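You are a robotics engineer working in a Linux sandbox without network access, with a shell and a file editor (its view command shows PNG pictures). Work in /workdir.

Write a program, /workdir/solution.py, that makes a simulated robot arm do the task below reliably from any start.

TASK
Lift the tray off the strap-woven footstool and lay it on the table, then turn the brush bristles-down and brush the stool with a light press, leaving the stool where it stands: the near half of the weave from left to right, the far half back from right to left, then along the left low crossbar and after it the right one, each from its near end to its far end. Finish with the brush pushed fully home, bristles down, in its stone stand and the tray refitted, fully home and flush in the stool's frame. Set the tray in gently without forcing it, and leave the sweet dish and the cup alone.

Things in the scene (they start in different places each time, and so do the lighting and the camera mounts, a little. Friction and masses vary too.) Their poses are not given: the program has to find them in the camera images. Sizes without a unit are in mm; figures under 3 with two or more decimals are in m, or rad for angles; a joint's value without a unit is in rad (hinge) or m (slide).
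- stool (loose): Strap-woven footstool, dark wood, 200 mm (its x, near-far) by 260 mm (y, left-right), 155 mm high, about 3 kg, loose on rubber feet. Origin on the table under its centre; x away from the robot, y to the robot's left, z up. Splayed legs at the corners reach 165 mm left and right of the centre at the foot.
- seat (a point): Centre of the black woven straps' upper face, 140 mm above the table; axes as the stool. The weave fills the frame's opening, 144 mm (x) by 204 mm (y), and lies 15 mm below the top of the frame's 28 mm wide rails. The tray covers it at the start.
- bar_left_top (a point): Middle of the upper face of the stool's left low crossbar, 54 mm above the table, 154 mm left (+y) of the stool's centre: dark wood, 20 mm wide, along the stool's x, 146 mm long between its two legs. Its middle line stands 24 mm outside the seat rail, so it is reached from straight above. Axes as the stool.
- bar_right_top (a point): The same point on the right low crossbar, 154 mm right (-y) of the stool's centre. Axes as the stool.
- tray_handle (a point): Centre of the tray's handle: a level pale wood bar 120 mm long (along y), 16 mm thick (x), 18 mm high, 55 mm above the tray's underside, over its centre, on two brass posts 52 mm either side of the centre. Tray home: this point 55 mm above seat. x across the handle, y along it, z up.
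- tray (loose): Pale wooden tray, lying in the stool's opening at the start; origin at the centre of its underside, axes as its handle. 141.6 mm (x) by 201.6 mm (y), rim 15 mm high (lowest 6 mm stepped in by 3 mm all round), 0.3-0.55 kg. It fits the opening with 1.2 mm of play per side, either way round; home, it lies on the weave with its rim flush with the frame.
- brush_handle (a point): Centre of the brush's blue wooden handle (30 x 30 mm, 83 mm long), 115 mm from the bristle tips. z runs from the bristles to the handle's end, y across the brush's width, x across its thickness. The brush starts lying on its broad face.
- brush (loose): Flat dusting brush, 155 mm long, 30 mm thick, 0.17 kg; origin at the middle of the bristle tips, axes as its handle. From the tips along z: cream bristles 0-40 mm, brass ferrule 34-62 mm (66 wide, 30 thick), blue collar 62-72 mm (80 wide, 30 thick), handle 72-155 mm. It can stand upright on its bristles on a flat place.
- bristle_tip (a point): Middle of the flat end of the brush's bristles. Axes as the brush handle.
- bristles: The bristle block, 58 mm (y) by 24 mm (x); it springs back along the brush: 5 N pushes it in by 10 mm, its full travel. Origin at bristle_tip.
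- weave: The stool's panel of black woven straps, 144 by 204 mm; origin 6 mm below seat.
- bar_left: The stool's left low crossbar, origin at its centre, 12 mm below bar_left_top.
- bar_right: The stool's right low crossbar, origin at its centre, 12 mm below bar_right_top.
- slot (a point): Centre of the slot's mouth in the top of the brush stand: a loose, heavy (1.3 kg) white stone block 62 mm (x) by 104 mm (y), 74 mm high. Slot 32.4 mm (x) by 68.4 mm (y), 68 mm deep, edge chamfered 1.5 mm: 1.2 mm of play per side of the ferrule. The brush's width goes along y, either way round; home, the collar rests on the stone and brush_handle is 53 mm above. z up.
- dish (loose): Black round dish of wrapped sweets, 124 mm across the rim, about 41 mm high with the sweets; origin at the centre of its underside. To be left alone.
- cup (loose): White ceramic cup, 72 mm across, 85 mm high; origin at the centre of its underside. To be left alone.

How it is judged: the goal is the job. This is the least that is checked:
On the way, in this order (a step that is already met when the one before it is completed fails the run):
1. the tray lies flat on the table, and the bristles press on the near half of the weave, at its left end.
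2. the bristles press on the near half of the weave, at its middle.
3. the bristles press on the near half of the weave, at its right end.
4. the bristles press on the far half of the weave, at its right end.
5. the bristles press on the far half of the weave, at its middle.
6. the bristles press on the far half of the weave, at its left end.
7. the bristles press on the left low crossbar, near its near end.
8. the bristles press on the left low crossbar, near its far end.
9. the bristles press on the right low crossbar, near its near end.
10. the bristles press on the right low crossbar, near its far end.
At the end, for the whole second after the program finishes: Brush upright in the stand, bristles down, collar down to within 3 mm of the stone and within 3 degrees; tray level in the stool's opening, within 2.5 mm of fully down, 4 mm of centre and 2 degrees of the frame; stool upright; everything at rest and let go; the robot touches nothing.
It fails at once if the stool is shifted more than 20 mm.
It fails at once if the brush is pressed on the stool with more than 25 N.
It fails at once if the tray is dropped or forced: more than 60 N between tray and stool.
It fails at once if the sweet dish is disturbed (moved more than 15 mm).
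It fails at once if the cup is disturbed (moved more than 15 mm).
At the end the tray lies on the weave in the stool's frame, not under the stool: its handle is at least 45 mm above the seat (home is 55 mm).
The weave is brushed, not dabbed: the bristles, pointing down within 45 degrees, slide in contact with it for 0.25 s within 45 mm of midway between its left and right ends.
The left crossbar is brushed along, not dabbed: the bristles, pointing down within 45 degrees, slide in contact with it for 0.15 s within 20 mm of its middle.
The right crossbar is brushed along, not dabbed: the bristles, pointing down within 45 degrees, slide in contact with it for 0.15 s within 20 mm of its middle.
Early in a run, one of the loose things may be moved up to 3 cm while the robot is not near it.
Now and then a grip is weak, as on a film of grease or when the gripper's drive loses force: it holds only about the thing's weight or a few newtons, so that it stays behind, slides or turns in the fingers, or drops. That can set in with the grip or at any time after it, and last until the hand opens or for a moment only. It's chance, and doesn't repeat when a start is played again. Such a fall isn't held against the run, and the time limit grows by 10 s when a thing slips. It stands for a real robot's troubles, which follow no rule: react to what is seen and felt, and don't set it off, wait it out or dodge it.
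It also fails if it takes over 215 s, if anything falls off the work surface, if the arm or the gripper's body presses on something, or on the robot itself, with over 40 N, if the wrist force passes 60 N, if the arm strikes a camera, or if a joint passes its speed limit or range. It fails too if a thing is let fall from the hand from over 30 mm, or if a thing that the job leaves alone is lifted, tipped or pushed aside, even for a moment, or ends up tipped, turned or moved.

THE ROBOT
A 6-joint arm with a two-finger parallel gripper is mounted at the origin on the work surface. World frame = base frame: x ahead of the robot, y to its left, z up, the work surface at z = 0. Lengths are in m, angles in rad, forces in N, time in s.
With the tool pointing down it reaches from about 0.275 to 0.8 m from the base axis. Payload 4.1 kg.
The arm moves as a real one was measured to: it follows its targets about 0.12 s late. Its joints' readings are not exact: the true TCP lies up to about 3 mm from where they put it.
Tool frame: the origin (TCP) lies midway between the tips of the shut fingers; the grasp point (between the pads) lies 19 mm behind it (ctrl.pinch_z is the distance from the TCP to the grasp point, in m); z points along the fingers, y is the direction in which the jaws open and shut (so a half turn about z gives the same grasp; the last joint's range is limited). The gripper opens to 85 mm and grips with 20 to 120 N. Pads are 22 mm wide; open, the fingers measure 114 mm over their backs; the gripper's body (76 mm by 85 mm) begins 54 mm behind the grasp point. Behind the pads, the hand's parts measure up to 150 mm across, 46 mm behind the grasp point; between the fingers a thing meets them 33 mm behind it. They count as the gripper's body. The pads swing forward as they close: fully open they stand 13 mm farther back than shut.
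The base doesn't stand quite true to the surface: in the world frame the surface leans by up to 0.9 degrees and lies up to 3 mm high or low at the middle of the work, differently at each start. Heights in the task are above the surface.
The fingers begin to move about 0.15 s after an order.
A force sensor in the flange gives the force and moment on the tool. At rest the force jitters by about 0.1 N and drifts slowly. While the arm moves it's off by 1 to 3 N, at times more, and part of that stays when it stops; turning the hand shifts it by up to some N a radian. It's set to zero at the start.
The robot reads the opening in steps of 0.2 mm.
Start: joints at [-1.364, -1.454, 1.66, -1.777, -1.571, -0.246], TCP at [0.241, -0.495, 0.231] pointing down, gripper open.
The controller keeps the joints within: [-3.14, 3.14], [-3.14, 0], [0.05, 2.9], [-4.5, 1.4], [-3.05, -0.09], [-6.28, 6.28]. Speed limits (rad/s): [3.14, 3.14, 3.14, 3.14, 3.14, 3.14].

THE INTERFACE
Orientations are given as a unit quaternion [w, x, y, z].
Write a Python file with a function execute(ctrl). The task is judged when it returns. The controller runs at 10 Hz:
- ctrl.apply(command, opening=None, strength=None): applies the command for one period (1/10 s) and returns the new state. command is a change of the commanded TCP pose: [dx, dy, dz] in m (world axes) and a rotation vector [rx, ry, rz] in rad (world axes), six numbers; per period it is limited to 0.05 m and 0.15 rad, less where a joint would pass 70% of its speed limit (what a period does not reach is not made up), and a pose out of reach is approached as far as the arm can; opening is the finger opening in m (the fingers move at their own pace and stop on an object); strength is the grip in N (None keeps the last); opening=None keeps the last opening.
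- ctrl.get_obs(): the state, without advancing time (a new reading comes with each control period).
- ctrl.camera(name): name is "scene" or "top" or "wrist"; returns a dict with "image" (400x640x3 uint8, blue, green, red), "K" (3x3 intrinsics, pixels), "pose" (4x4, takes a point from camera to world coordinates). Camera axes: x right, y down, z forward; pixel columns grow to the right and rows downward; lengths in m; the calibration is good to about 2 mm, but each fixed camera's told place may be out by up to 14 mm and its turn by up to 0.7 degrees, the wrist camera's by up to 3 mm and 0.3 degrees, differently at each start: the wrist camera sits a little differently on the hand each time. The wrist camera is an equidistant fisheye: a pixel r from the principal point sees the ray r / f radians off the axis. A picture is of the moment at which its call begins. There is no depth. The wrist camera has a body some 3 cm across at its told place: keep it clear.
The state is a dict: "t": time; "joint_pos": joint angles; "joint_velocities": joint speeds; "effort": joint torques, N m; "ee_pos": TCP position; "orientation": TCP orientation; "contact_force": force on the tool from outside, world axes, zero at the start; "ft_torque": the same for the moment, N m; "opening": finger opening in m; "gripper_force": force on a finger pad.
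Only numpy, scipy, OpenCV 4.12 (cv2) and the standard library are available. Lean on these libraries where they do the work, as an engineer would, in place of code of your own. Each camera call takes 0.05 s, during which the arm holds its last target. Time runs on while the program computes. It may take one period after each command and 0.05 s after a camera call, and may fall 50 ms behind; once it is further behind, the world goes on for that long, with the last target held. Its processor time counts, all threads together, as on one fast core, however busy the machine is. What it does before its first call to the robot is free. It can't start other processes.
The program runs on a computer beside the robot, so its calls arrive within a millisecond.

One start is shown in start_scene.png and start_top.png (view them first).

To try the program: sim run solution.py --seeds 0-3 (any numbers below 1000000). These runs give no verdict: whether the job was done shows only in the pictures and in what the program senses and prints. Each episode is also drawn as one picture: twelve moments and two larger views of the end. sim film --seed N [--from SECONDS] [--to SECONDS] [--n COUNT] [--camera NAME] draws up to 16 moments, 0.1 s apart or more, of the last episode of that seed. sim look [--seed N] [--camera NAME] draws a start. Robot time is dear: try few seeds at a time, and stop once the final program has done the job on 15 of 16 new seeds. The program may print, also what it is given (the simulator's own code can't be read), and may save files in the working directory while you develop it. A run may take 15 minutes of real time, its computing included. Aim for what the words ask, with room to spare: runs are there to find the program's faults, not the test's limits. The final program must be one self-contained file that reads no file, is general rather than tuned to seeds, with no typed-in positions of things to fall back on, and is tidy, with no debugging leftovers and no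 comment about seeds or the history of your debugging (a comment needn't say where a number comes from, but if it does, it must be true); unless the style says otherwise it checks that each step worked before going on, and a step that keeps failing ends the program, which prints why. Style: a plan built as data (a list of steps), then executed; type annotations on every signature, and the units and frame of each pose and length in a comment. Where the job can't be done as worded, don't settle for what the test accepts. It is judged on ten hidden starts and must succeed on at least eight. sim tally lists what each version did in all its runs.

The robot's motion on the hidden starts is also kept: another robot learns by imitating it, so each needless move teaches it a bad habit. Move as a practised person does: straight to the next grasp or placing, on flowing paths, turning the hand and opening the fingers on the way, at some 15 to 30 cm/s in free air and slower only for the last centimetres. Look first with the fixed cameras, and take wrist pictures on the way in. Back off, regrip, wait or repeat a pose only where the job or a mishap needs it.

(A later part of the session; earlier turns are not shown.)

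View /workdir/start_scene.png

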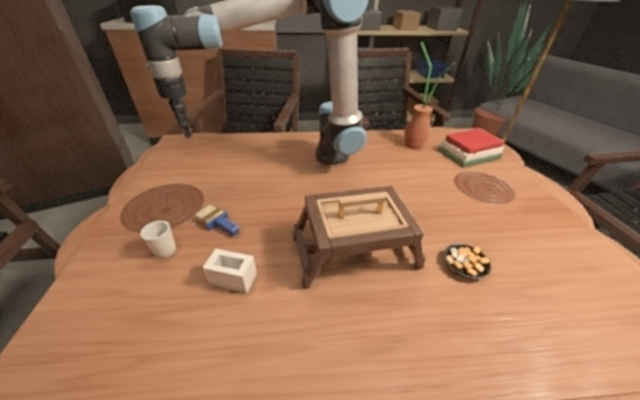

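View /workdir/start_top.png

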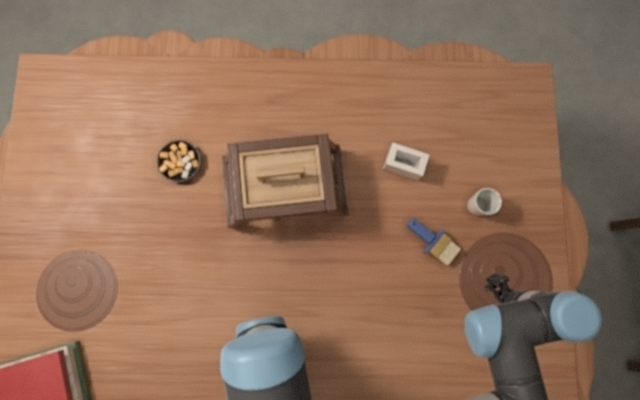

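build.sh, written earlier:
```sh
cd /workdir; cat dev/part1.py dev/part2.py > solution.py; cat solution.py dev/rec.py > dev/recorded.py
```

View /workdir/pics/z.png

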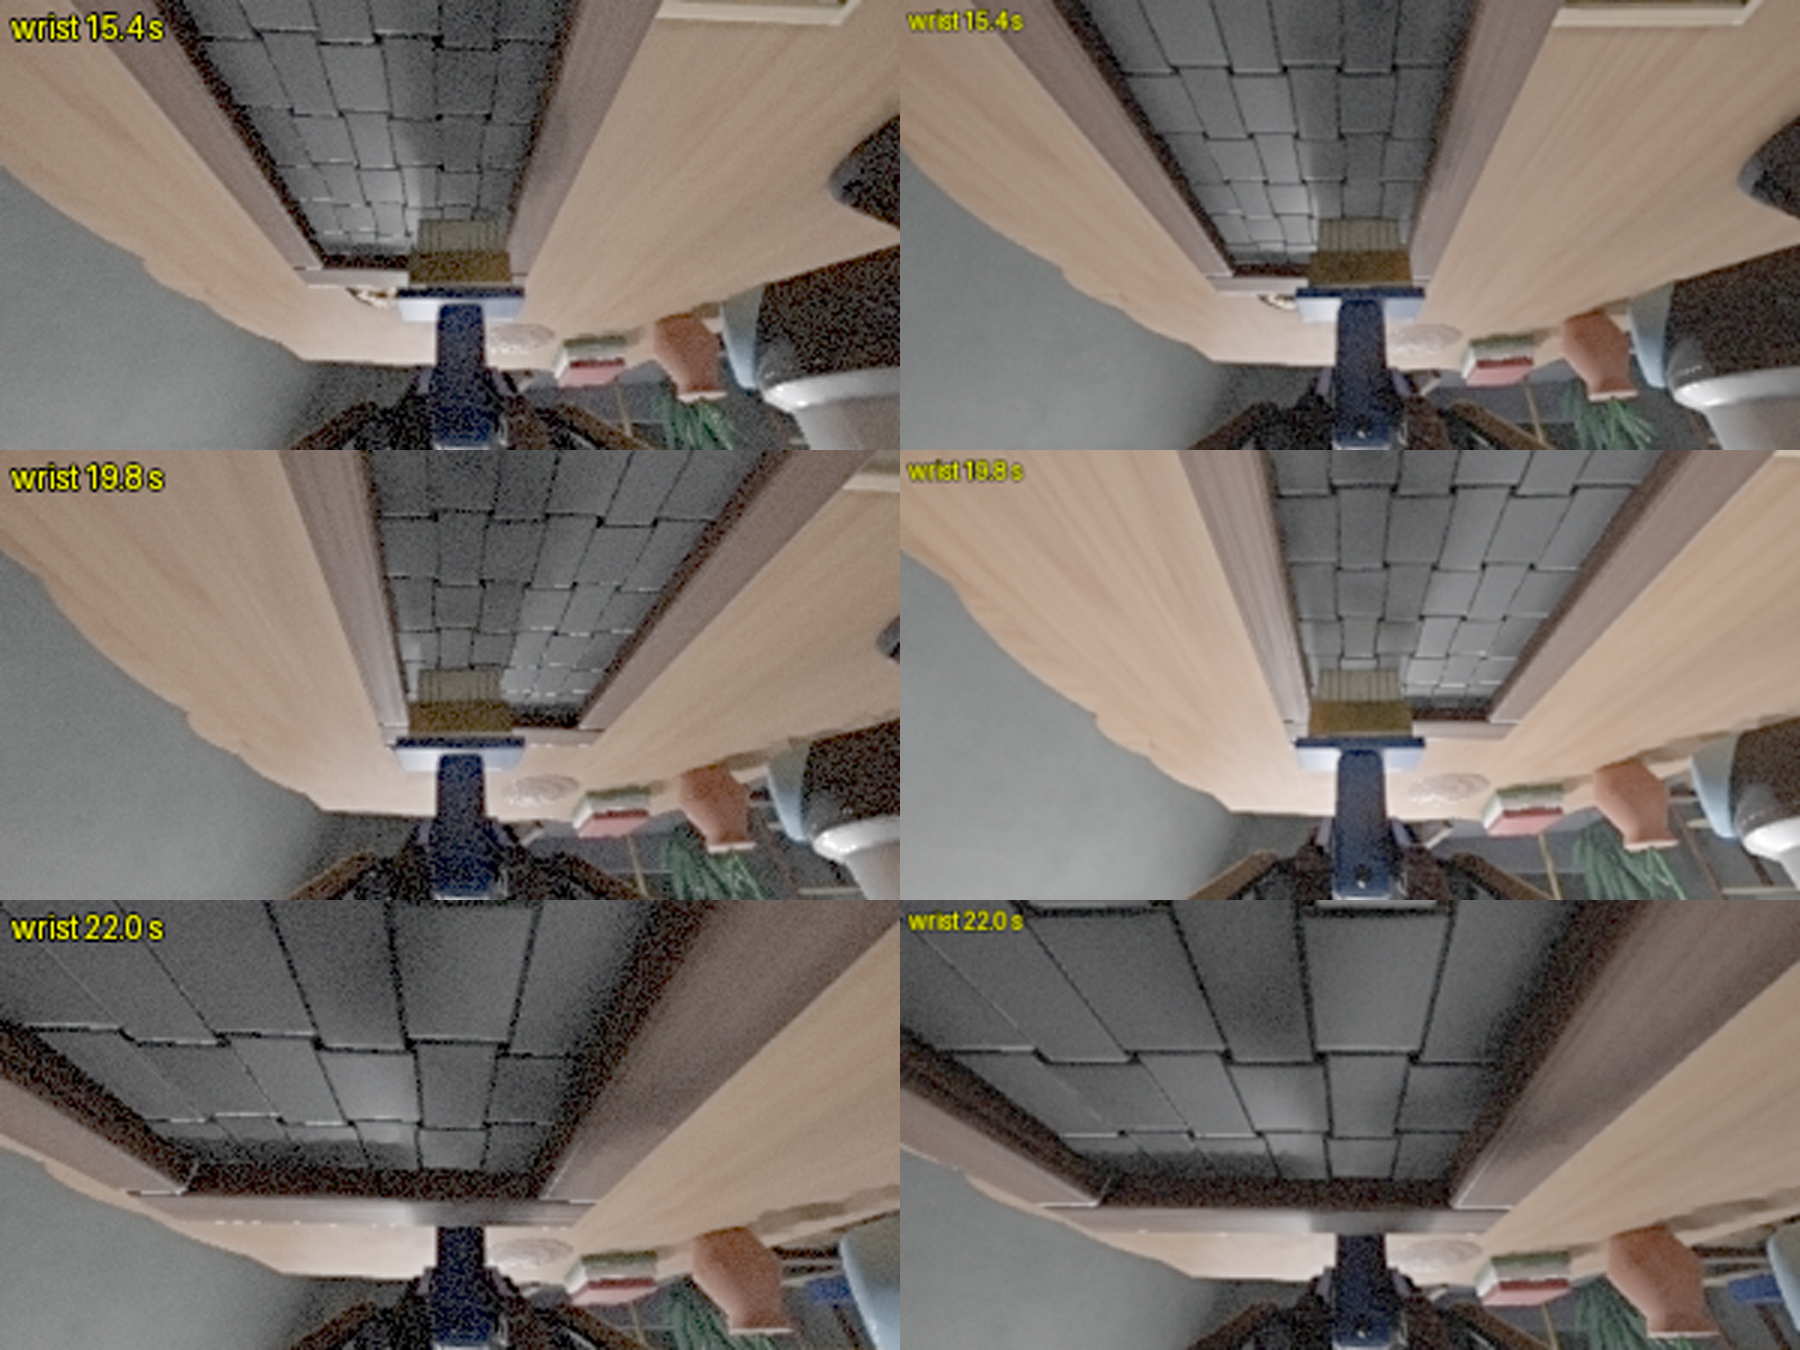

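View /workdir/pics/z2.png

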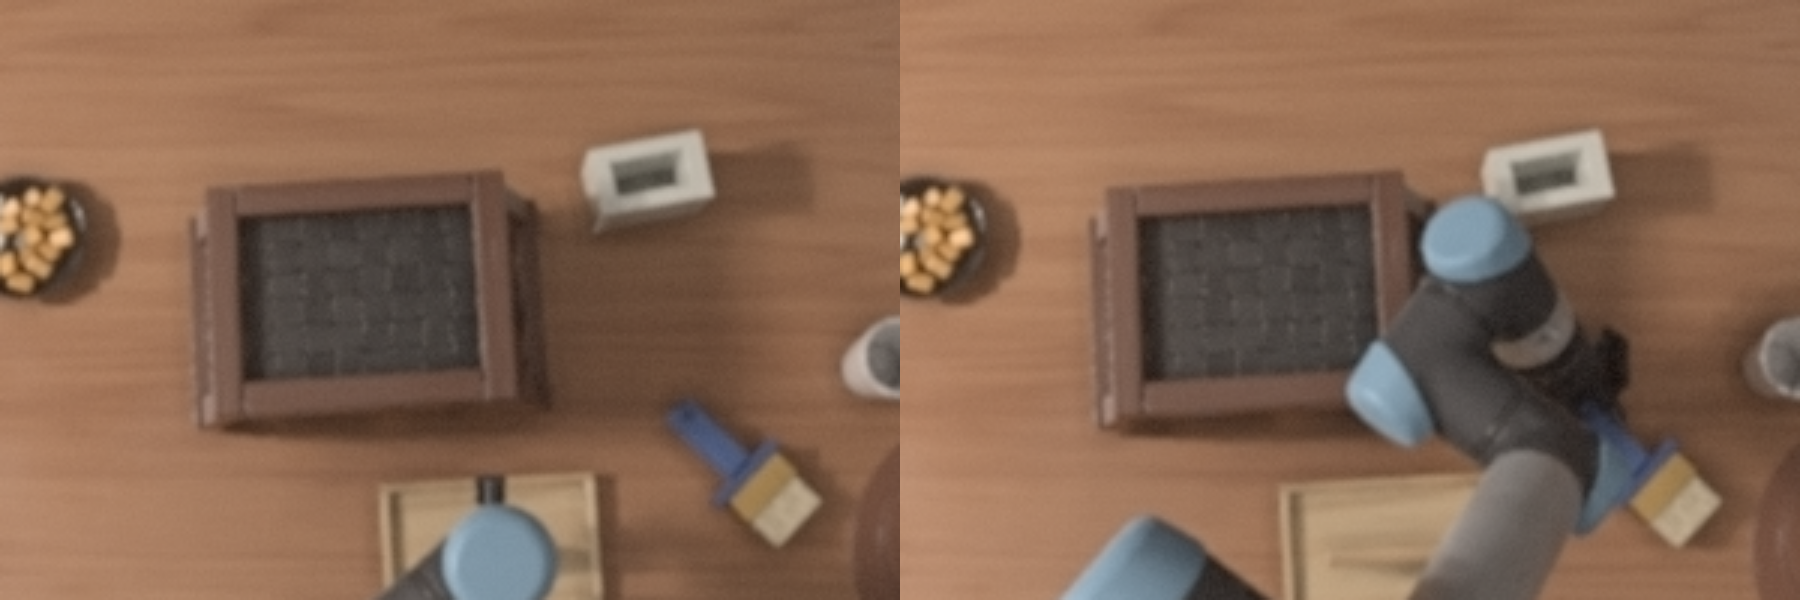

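```bash
cd /workdir && PYTHONPATH=dev python3 - <<'E'
from ed import F
f=F('dev/part2.py')
f.between("    def look_from_top","    def screened",'''    def look_from_top(self, *others: Thing) -> None:
        """Take note if the top camera shows that the bare stool, or one of the others, has been moved."""
        view = self.view('top')
        self.follow_stool(view)
        for thing in others:
            pose, score = self.search_near(thing.shape, view, thing.steady_pose, 0.042)
            if score > 0.45 and norm((pose - thing.pose)[:3, 3]) > 0.008:
                thing.pose = pose

    def follow_stool(self, view: View) -> None:
        """Move the stool by the change between two top pictures, in which that camera's errors cancel."""
        doubt, before = np.array([0.01, 0.01, 1e-4, 1e-4, 1e-4, 0.05]), self.stool_from_top
        stayed = 0.0 if before is None else fit_edges(STOOL, before, [view], doubt / 1000, (2,)).clarity
        found = search_table(STOOL, view, self.stool.steady_pose, (0.042, 0.042), [0.0], 0.004)[0]
        fit = fit_edges(STOOL, found, [view], doubt, (5, 4, 3, 2, 2))
        if fit.good and fit.clarity > stayed + 0.15:  # the arm may hide a part: believe only a clear gain
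            self.stool_from_top = fit.pose
            if before is not None:
                self.stool.pose = self.stool.steady_pose @ inv(before) @ fit.pose

''')
f.rep("scene.look_from_top(scene.stool)\n","scene.look_from_top()\n")
f.rep("self.scene.look_from_top(self.scene.stool, self.scene.stand)","self.scene.look_from_top()")
f.rep("scene.look_from_top(scene.stool, scene.brush, scene.dish, scene.cup)","scene.look_from_top(scene.brush, scene.stand, scene.dish, scene.cup)")
f.save()
E
sh dev/build.sh; cat > dev/t32.py <<'E'
from tools import *
import sys;sys.argv=[0,'solution']
from t21 import *
rng=np.random.default_rng(0)
for n in (8,9,10,11,13,14,15,16,17,18,19,21):
    r=load(n);tops=[k for k,c in enumerate(r['pics']) if c['name']=='top'][1:]
    c0=r['pics'][0];v0=S.View(c0['image'],c0['K'],c0['pose'],False)
    err=(S.Scene.search_near(S.BRUSH,v0,S.Scene.search_everywhere(S.BRUSH,v0))[0]-r['pics'][2]['poses']['brush'])[:3,3]*[1,1,0]
    V=lambda k,d=np.zeros(3):S.View(r['pics'][k]['image'],r['pics'][k]['K'],S.shift(*d-err)@r['pics'][k]['pose'],False)
    out=[];base=r['pics'][tops[0]]['poses']['stool'];log=[]
    fe=S.fit_edges
    def spy(*a,**k):f=fe(*a,**k);log.append(f);return f
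    S.fit_edges=spy
    for k in tops[1:]:
        res=[]
        for i in range(7):
            sc=S.Scene.__new__(S.Scene);sc.stool=S.Thing('stool',S.STOOL,S.shift(*rng.uniform(-.002,.002,2))@base);b=sc.stool.steady_pose;sc.stool_from_top=None
            t=time.process_time();sc.follow_stool(V(tops[0]));t=time.process_time()-t;ref=log[-1]
            d=np.zeros(3) if i<4 else np.r_[S.unit(rng.normal(size=2))*(.006,.018,.03)[i-4],0]
            sc.follow_stool(V(k,d));res.append(S.misfit(S.STOOL,sc.stool.pose,S.shift(*d)@b)*1e3)
            if i==0:s='st%.2f mv%.2f/%.2f'%(log[-2].clarity,log[-1].clarity,log[-1].agreed) if sc.stool_from_top is not None else 'NOREF'
        out.append('%s %s'%(s,np.round(res).astype(int)))
    S.fit_edges=fe
    print(n,'ref %.2f/%.2f %.0fms'%(ref.clarity,ref.agreed,t*1e3),*out,sep=' | ')
E
python3 dev/t32.py
```

```text
8 | ref 0.72/0.71 56ms | st0.72 mv0.73/0.71 [0 0 0 0 0 0 0] | st0.72 mv0.72/0.73 [0 0 0 0 0 0 1]
9 | ref 0.66/0.75 56ms | st0.63 mv0.63/0.74 [0 0 0 0 0 0 0] | st0.70 mv0.70/0.71 [0 0 0 0 1 1 1] | st0.65 mv0.65/0.73 [0 0 0 0 0 1 0] | st0.71 mv0.70/0.77 [0 0 0 0 6 0 0]
10 | ref 0.83/0.97 56ms | st0.78 mv0.77/0.95 [0 0 0 0 1 1 1] | st0.82 mv0.81/0.94 [0 0 0 0 0 0 0]
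11 | ref 0.86/0.97 57ms | st0.85 mv0.83/0.94 [0 0 0 0 0 0 0] | st0.83 mv0.83/0.93 [0 0 0 0 0 0 0]
13 | ref 0.56/0.81 35ms | st0.57 mv0.56/0.70 [0 0 0 0 0 0 0] | st0.42 mv0.42/0.63 [ 0  0  0  0  6 18 30] | st0.71 mv0.71/0.84 [0 0 0 0 0 0 0]
14 | ref 0.74/0.95 49ms | st0.72 mv0.71/0.96 [0 0 0 0 1 1 1] | st0.74 mv0.74/0.94 [0 0 0 0 0 1 0]
15 | ref 0.67/0.92 53ms | st0.67 mv0.67/0.93 [0 0 0 0 0 0 0] | st0.67 mv0.67/0.92 [0 0 0 0 0 0 0]
16 | ref 0.66/0.75 59ms | st0.64 mv0.65/0.76 [0 0 0 0 0 0 0] | st0.67 mv0.66/0.75 [0 0 0 0 0 0 0]
17 | ref 0.68/0.91 50ms | st0.63 mv0.63/0.85 [0 0 0 0 1 1 1] | st0.69 mv0.69/0.91 [0 0 0 0 0 0 0]
18 | ref 0.64/0.72 47ms | st0.66 mv0.65/0.74 [0 0 0 0 0 0 0] | st0.66 mv0.66/0.78 [ 0  0  0  0  0 18  0]
19 | ref 0.74/0.86 49ms | st0.74 mv0.73/0.88 [0 0 0 0 1 1 1] | st0.39 mv0.19/0.22 [ 0  0  0  0  6 18 30] | st0.33 mv0.26/0.33 [ 0  0  0  0  6 18 30] | st0.74 mv0.73/0.85 [0 0 0 0 0 0 0]
21 | ref 0.74/0.93 35ms | st0.62 mv0.62/0.83 [0 0 0 0 0 1 1]
```

```bash
cd /workdir && python3 -m pyflakes solution.py; awk 'length>115' solution.py; md5sum solution.py; sim run solution.py --seeds 114-118 2>&1
```

```text
84a43b81771c638e0100a370383fc7bf  solution.py
seed 114: ran (47.19 s, 0.09 s of it while the program computed)
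  peaks (forces smoothed over 0.04 s; joint_speed as a share of its limit): {'wrist_N': 16.4, 'joint_speed': 0.42}
  printed:
    Done in 45.9 s.
seed 115: ran (52.71 s, 0.11 s of it while the program computed)
  peaks (forces smoothed over 0.04 s; joint_speed as a share of its limit): {'wrist_N': 5.47, 'joint_speed': 0.69}
  printed:
    13.1 s, brush the near half of the weave: the brush slips in the fingers
    Done in 51.4 s.
seed 116: ran (48.55 s, 0.1 s of it while the program computed)
  peaks (forces smoothed over 0.04 s; joint_speed as a share of its limit): {'wrist_N': 15.68, 'joint_speed': 0.65}
  printed:
    Done in 47.2 s.
seed 117: ran (46.28 s, 0.07 s of it while the program computed)
  peaks (forces smoothed over 0.04 s; joint_speed as a share of its limit): {'wrist_N': 23.82, 'joint_speed': 0.45}
  printed:
    Done in 45.0 s.
seed 118: ran (47.53 s, 0.07 s of it while the program computed)
  peaks (forces smoothed over 0.04 s; joint_speed as a share of its limit): {'wrist_N': 9.67, 'joint_speed': 0.59}
  printed:
    Done in 46.2 s.
seed 114 drawn, picture: /workdir/pics/film_62_114.png
seed 115 drawn, picture: /workdir/pics/film_62_115.png
seed 116 drawn, picture: /workdir/pics/film_62_116.png
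seed 117 drawn, picture: /workdir/pics/film_62_117.png
seed 118 drawn, picture: /workdir/pics/film_62_118.png
5 run
```

```bash
cd /workdir && sim run solution.py --seeds 119-124 2>&1
```

View /workdir/pics/film_62_115.png

```text
seed 119: ran (47.53 s, 0.08 s of it while the program computed)
  peaks (forces smoothed over 0.04 s; joint_speed as a share of its limit): {'wrist_N': 18.25, 'joint_speed': 0.6}
  printed:
    Done in 46.2 s.
seed 120: ran (47.69 s, 0.14 s of it while the program computed)
  peaks (forces smoothed over 0.04 s; joint_speed as a share of its limit): {'wrist_N': 19.89, 'joint_speed': 0.69}
  printed:
    Done in 46.4 s.
seed 121: ran (46.08 s, 0.08 s of it while the program computed)
  peaks (forces smoothed over 0.04 s; joint_speed as a share of its limit): {'wrist_N': 12.0, 'joint_speed': 0.41}
  printed:
    Done in 44.8 s.
seed 122: ran (57.5 s)
  peaks (forces smoothed over 0.04 s; joint_speed as a share of its limit): {'wrist_N': 8.94, 'joint_speed': 0.48}
  printed:
    45.2 s, refit the tray: the grip on the tray has gone weak
    Done in 56.2 s.
seed 123: ran (47.21 s, 0.11 s of it while the program computed)
  peaks (forces smoothed over 0.04 s; joint_speed as a share of its limit): {'wrist_N': 9.85, 'joint_speed': 0.53}
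  printed:
    Done in 45.9 s.
seed 124: ran (46.93 s, 0.07 s of it while the program computed)
  peaks (forces smoothed over 0.04 s; joint_speed as a share of its limit): {'wrist_N': 8.93, 'joint_speed': 0.44}
  printed:
    Done in 45.6 s.
seed 119 drawn, picture: /workdir/pics/film_68_119.png
seed 120 drawn, picture: /workdir/pics/film_68_120.png
seed 121 drawn, picture: /workdir/pics/film_68_121.png
seed 122 drawn, picture: /workdir/pics/film_68_122.png
seed 123 drawn, picture: /workdir/pics/film_68_123.png
seed 124 drawn, picture: /workdir/pics/film_68_124.png
6 run
```

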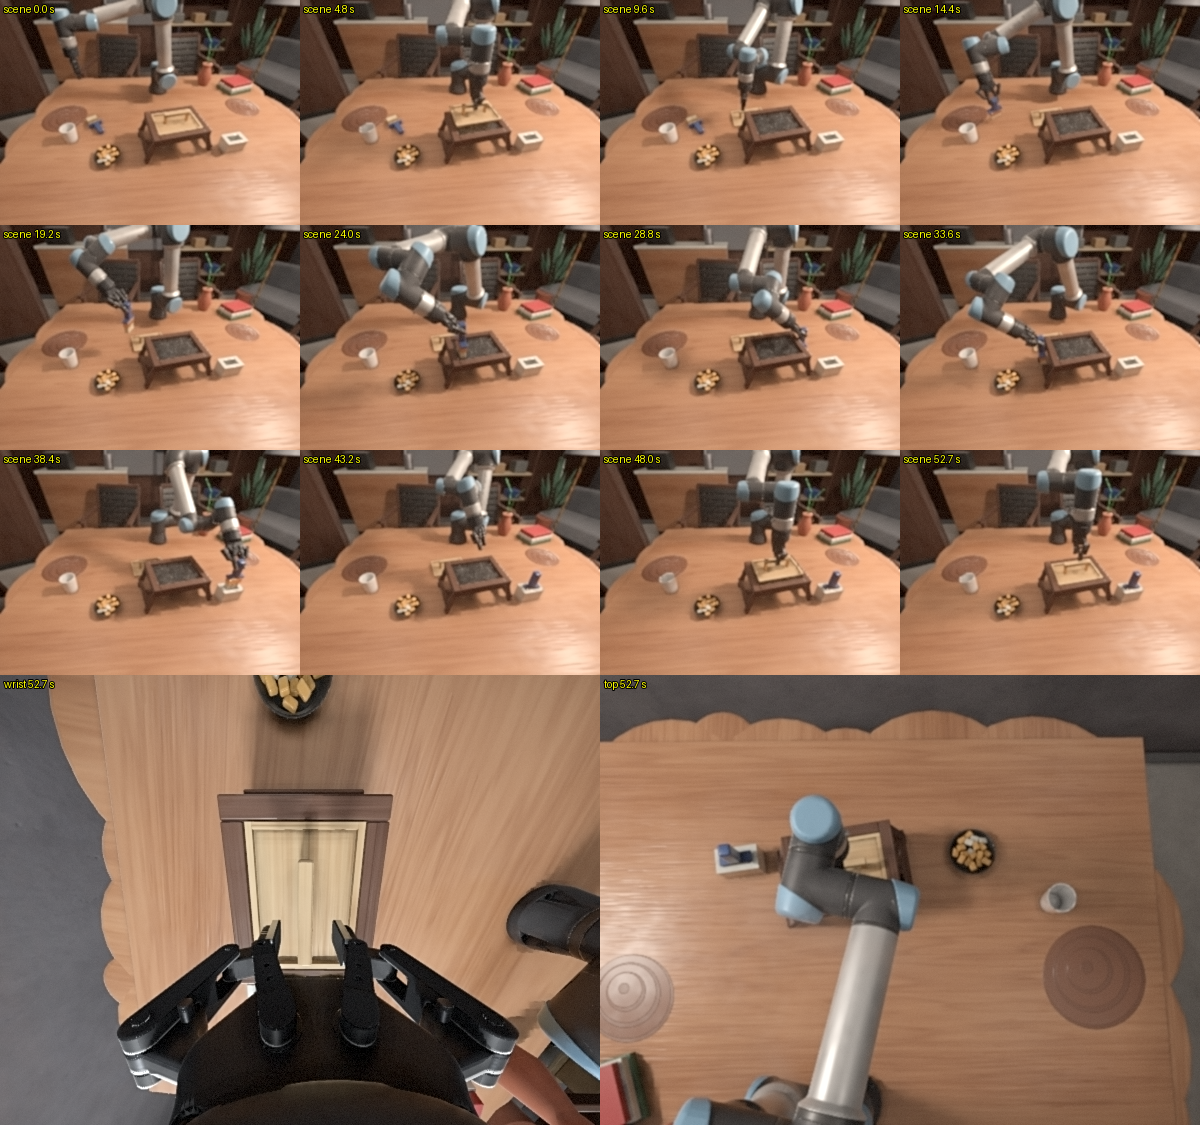

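```bash
cd /workdir && md5sum solution.py && sim run solution.py --seeds 125-129 2>&1 | tail -80
```

View /workdir/pics/film_68_122.png

```text
84a43b81771c638e0100a370383fc7bf  solution.py
seed 125: ran (48.74 s, 0.09 s of it while the program computed)
  peaks (forces smoothed over 0.04 s; joint_speed as a share of its limit): {'wrist_N': 18.48, 'joint_speed': 0.65}
  printed:
    Done in 47.4 s.
seed 126: ran (48.8 s, 0.1 s of it while the program computed)
  peaks (forces smoothed over 0.04 s; joint_speed as a share of its limit): {'wrist_N': 14.91, 'joint_speed': 0.5}
  printed:
    Done in 47.5 s.
seed 127: ran (48.68 s, 0.07 s of it while the program computed)
  peaks (forces smoothed over 0.04 s; joint_speed as a share of its limit): {'wrist_N': 13.44, 'joint_speed': 0.64}
  printed:
    Done in 47.4 s.
seed 128: ran (47.22 s, 0.07 s of it while the program computed)
  peaks (forces smoothed over 0.04 s; joint_speed as a share of its limit): {'wrist_N': 23.56, 'joint_speed': 0.47}
  printed:
    Done in 45.9 s.
seed 129: ran (46.72 s, 0.07 s of it while the program computed)
  peaks (forces smoothed over 0.04 s; joint_speed as a share of its limit): {'wrist_N': 11.47, 'joint_speed': 0.46}
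  printed:
    Done in 45.4 s.
seed 125 drawn, picture: /workdir/pics/film_73_125.png
seed 126 drawn, picture: /workdir/pics/film_73_126.png
seed 127 drawn, picture: /workdir/pics/film_73_127.png
seed 128 drawn, picture: /workdir/pics/film_73_128.png
seed 129 drawn, picture: /workdir/pics/film_73_129.png
5 run
```

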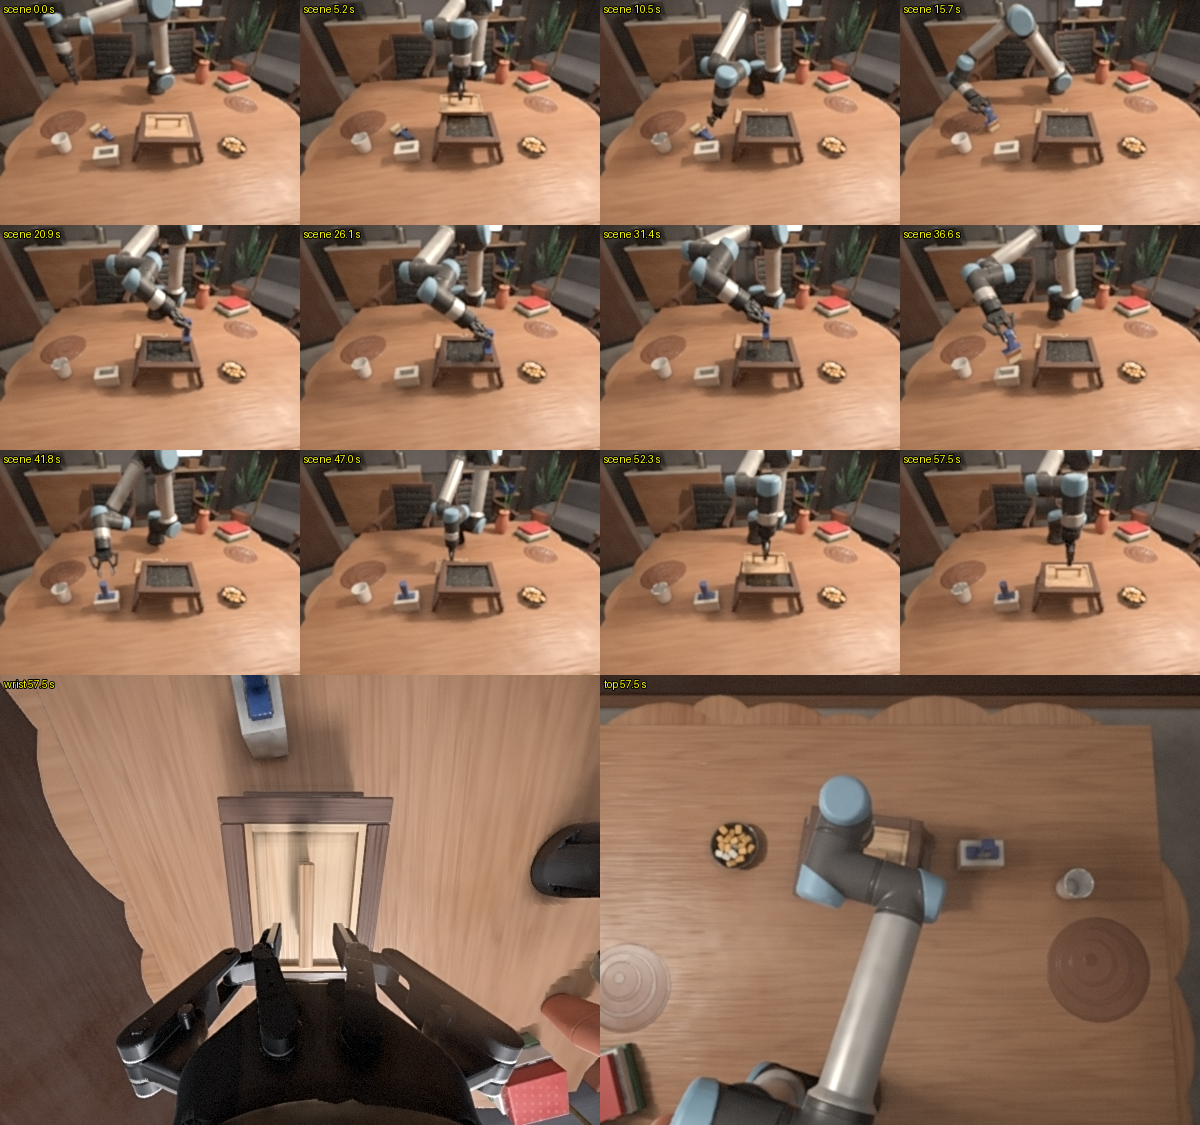

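```bash
cd /workdir && cat > dev/ends.py <<'E'
import cv2,glob,numpy as np
rows=[]
for s in range(114,130):
    f=sorted(glob.glob(f'pics/film_*_{s}.png'))[-1]
    im=cv2.imread(f)
    a=im[0:225,0:300]; b=im[450:675,900:1200]; w=im[675:1125,0:600]
    a=cv2.resize(a[70:210,20:290],(405,210)); b=cv2.resize(b[70:210,20:290],(405,210))
    w=cv2.resize(w[60:330,170:440],(210,210))
    r=np.hstack([a,b,w]); cv2.putText(r,str(s),(4,20),0,0.7,(0,255,255),2)
    rows.append(r)
for k in range(2):
    R=rows[8*k:8*k+8]
    cv2.imwrite(f'pics/ends{k}.png',np.hstack([np.vstack(R[:4]),np.vstack(R[4:])]))
E
python3 dev/ends.py; sim tally | tail -40
```

View /workdir/pics/ends0.png

View /workdir/pics/ends1.png

```text
versions 1-7: 24 runs
version 8, dev/recorded.py: 4 runs, on seeds 3-6; peak wrist force 61 N, highest fall 7 mm, largest shift of a thing to be left alone 0 mm
version 9, dev/recorded.py: 4 runs, on seeds 5,7-9; peak wrist force 20 N, highest fall 1 mm, largest shift of a thing to be left alone 0 mm
version 10, dev/injected_10.py: 1 runs, on seeds 10; peak wrist force 63 N, highest fall 46 mm, largest shift of a thing to be left alone 0 mm
version 11, dev/injected_10.py: 1 runs, on seeds 10; peak wrist force 8 N, highest fall 95 mm, largest shift of a thing to be left alone 0 mm
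version 12, dev/injected_11.py: 1 runs, on seeds 11; peak wrist force 63 N, highest fall 77 mm, largest shift of a thing to be left alone 0 mm
version 13, dev/recorded.py: 4 runs, on seeds 7,12-14; peak wrist force 19 N, highest fall 1 mm, largest shift of a thing to be left alone 0 mm
version 14, dev/injected_15.py: 1 runs, on seeds 15; peak wrist force 21 N, highest fall 50 mm, largest shift of a thing to be left alone 0 mm
version 15, solution.py: 4 runs, on seeds 100-103; peak wrist force 22 N, highest fall 0 mm, largest shift of a thing to be left alone 0 mm
version 16, dev/short.py: 1 runs, on seeds 101; peak wrist force 6 N, highest fall 0 mm, largest shift of a thing to be left alone 0 mm
version 17, solution.py: 11 runs, on seeds 101,104-113; peak wrist force 19 N, highest fall 0 mm, largest shift of a thing to be left alone 0 mm
version 18, dev/short.py: 1 runs, on seeds 113; peak wrist force 13 N, highest fall 0 mm, largest shift of a thing to be left alone 0 mm
version 19, solution.py as it stands: 16 runs, on seeds 114-129; peak wrist force 24 N, highest fall 1 mm, largest shift of a thing to be left alone 0 mm
```

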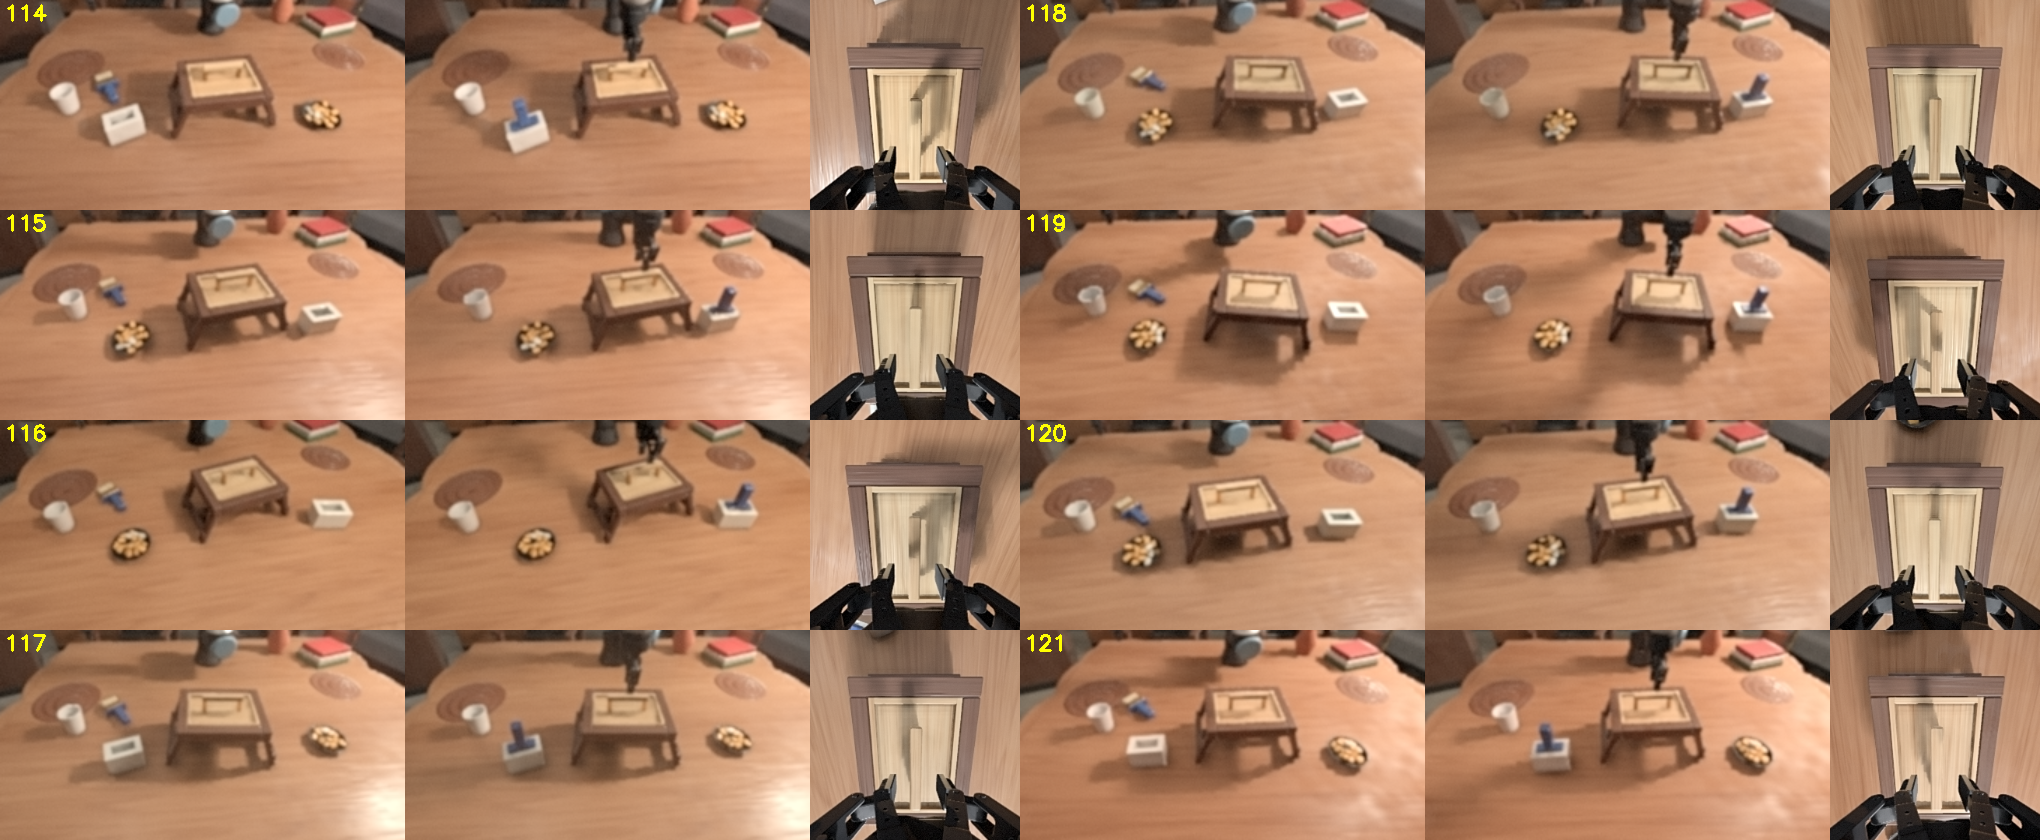

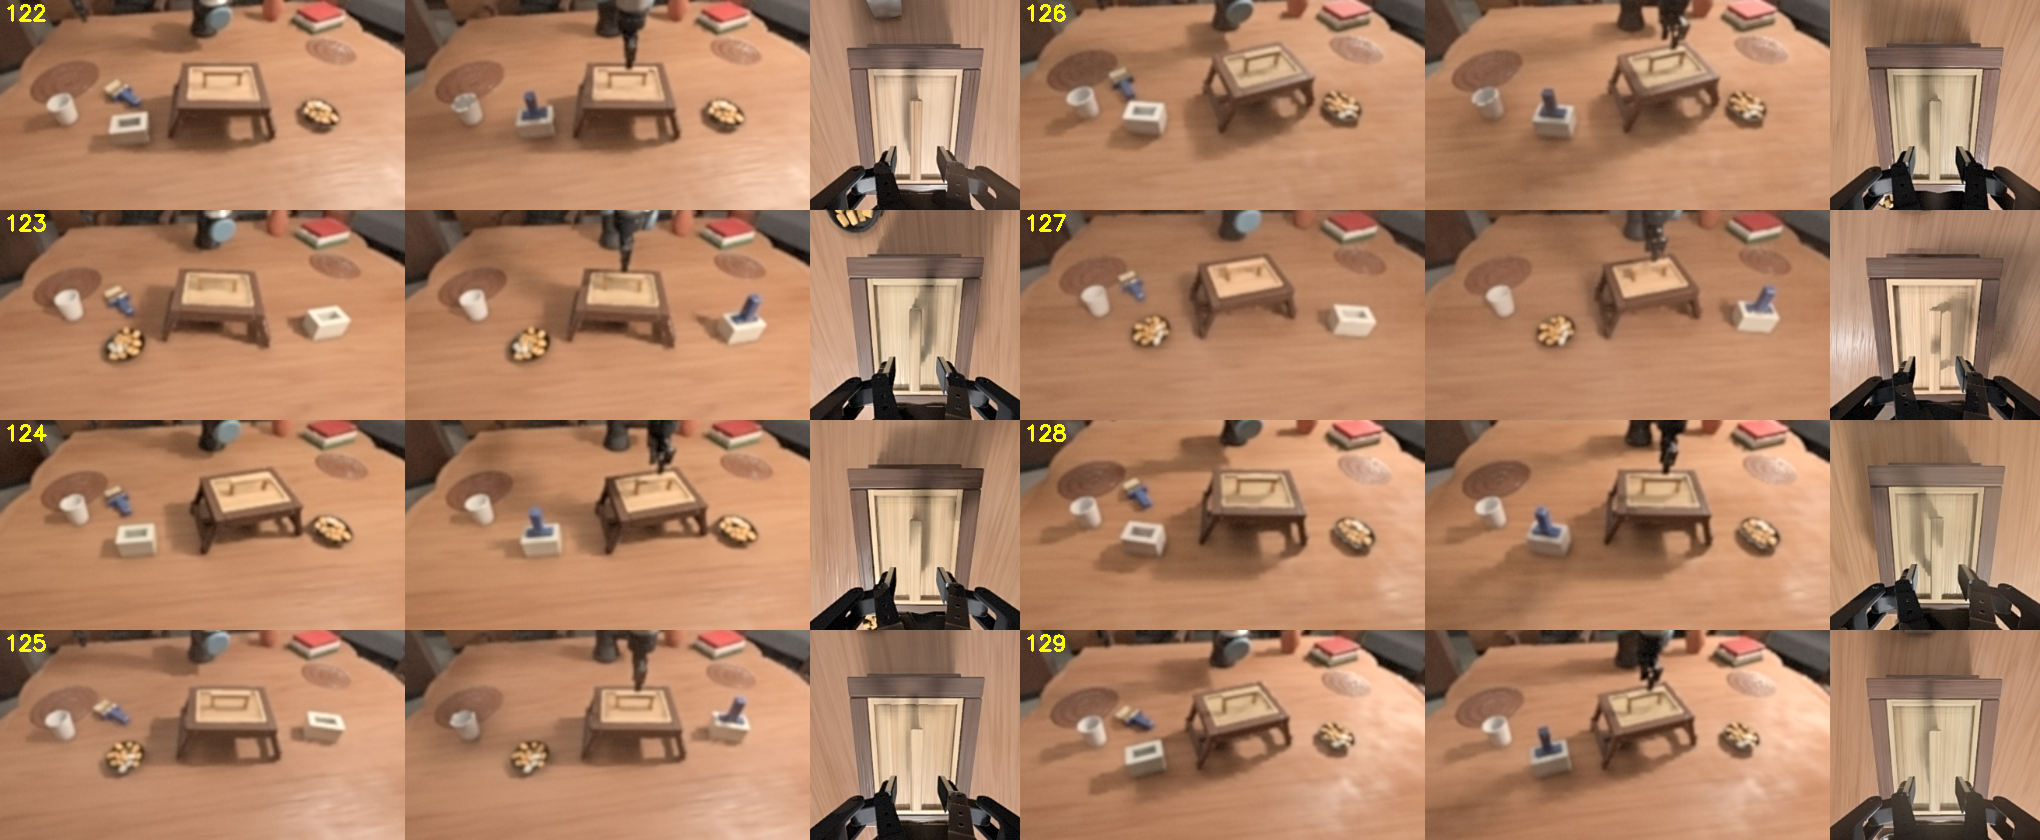

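```bash
cd /workdir && sim film --seed 114 --from 0 --to 45 --n 16 --camera scene; sim film --seed 126 --from 0 --to 45 --n 16 --camera scene; ls -t pics | head -3
```

```text
picture: /workdir/pics/part_8_114.png
picture: /workdir/pics/part_9_126.png
part_9_126.png
part_8_114.png
ends1.png
```

View /workdir/pics/part_8_114.png

View /workdir/pics/part_9_126.png

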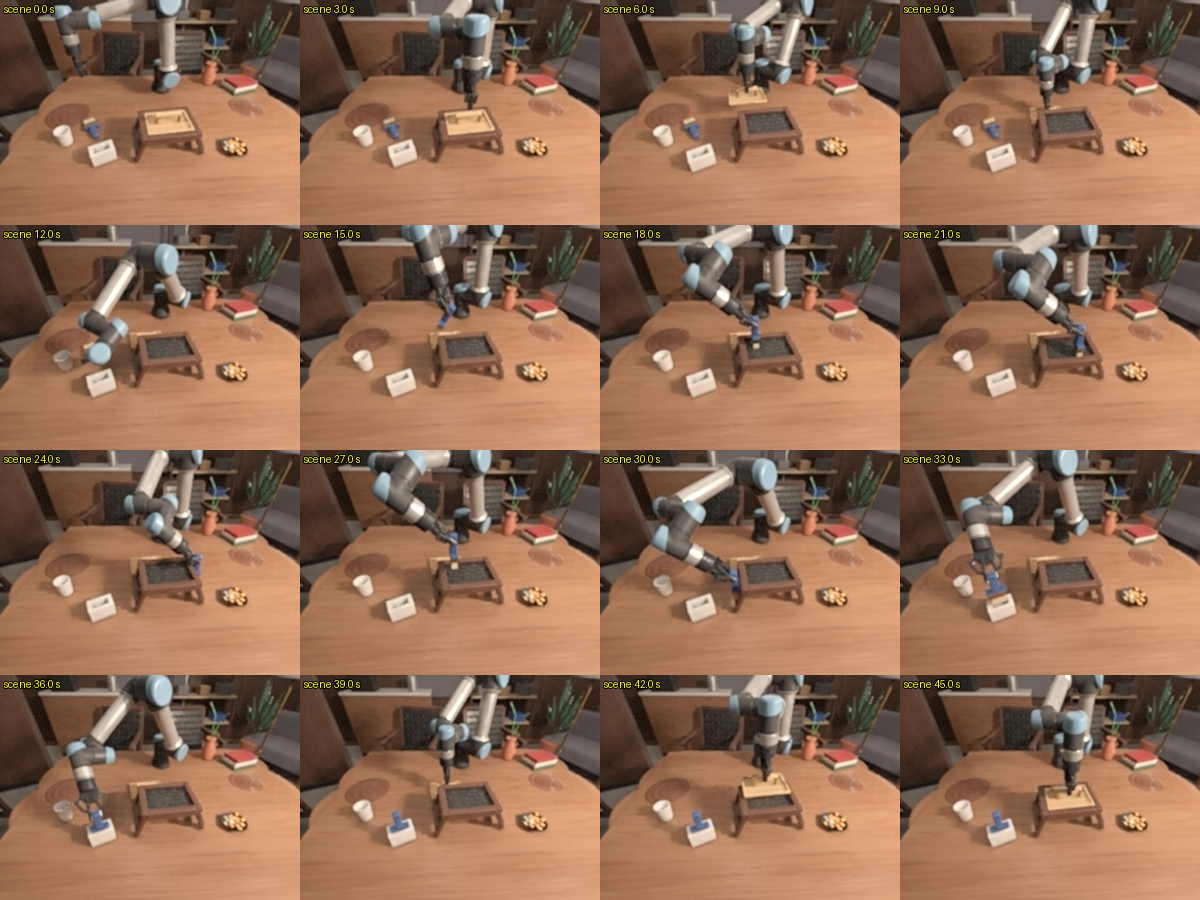

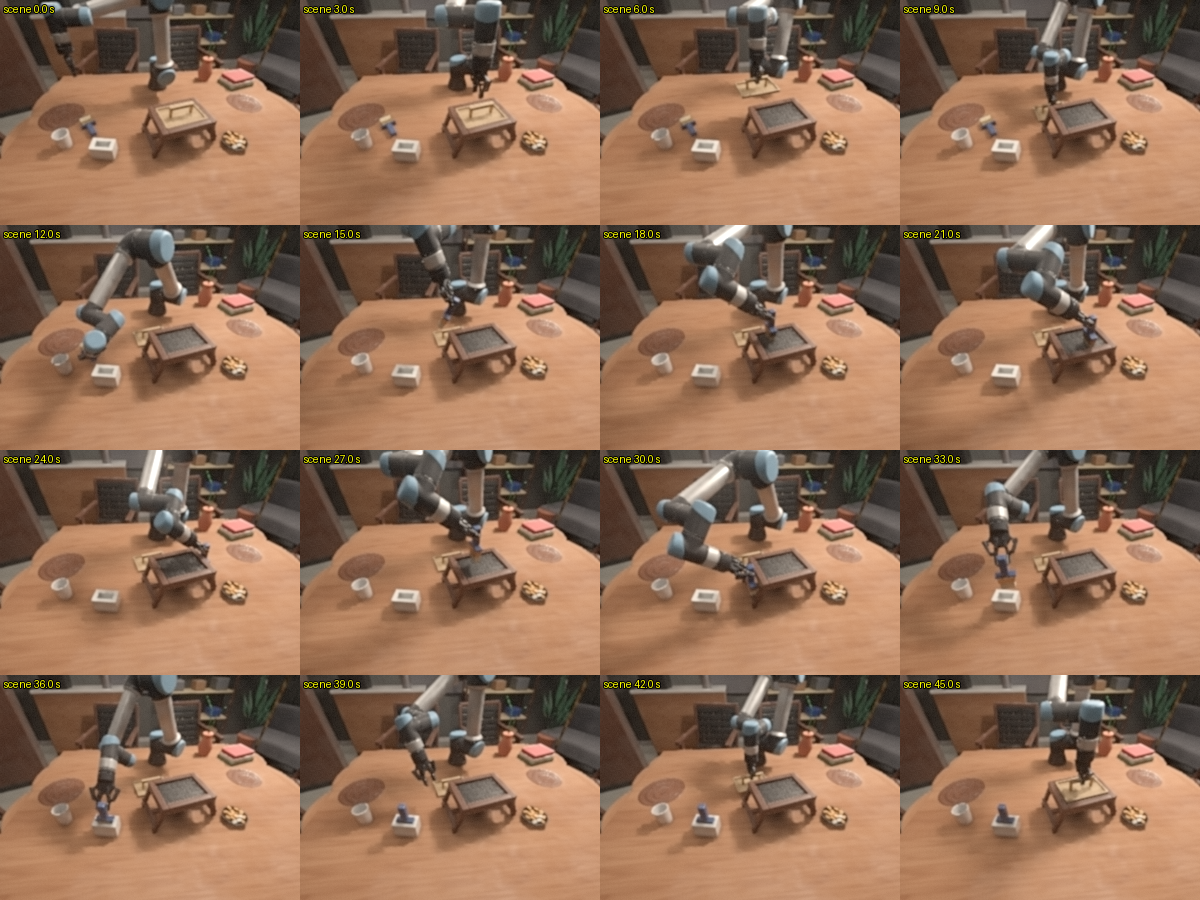

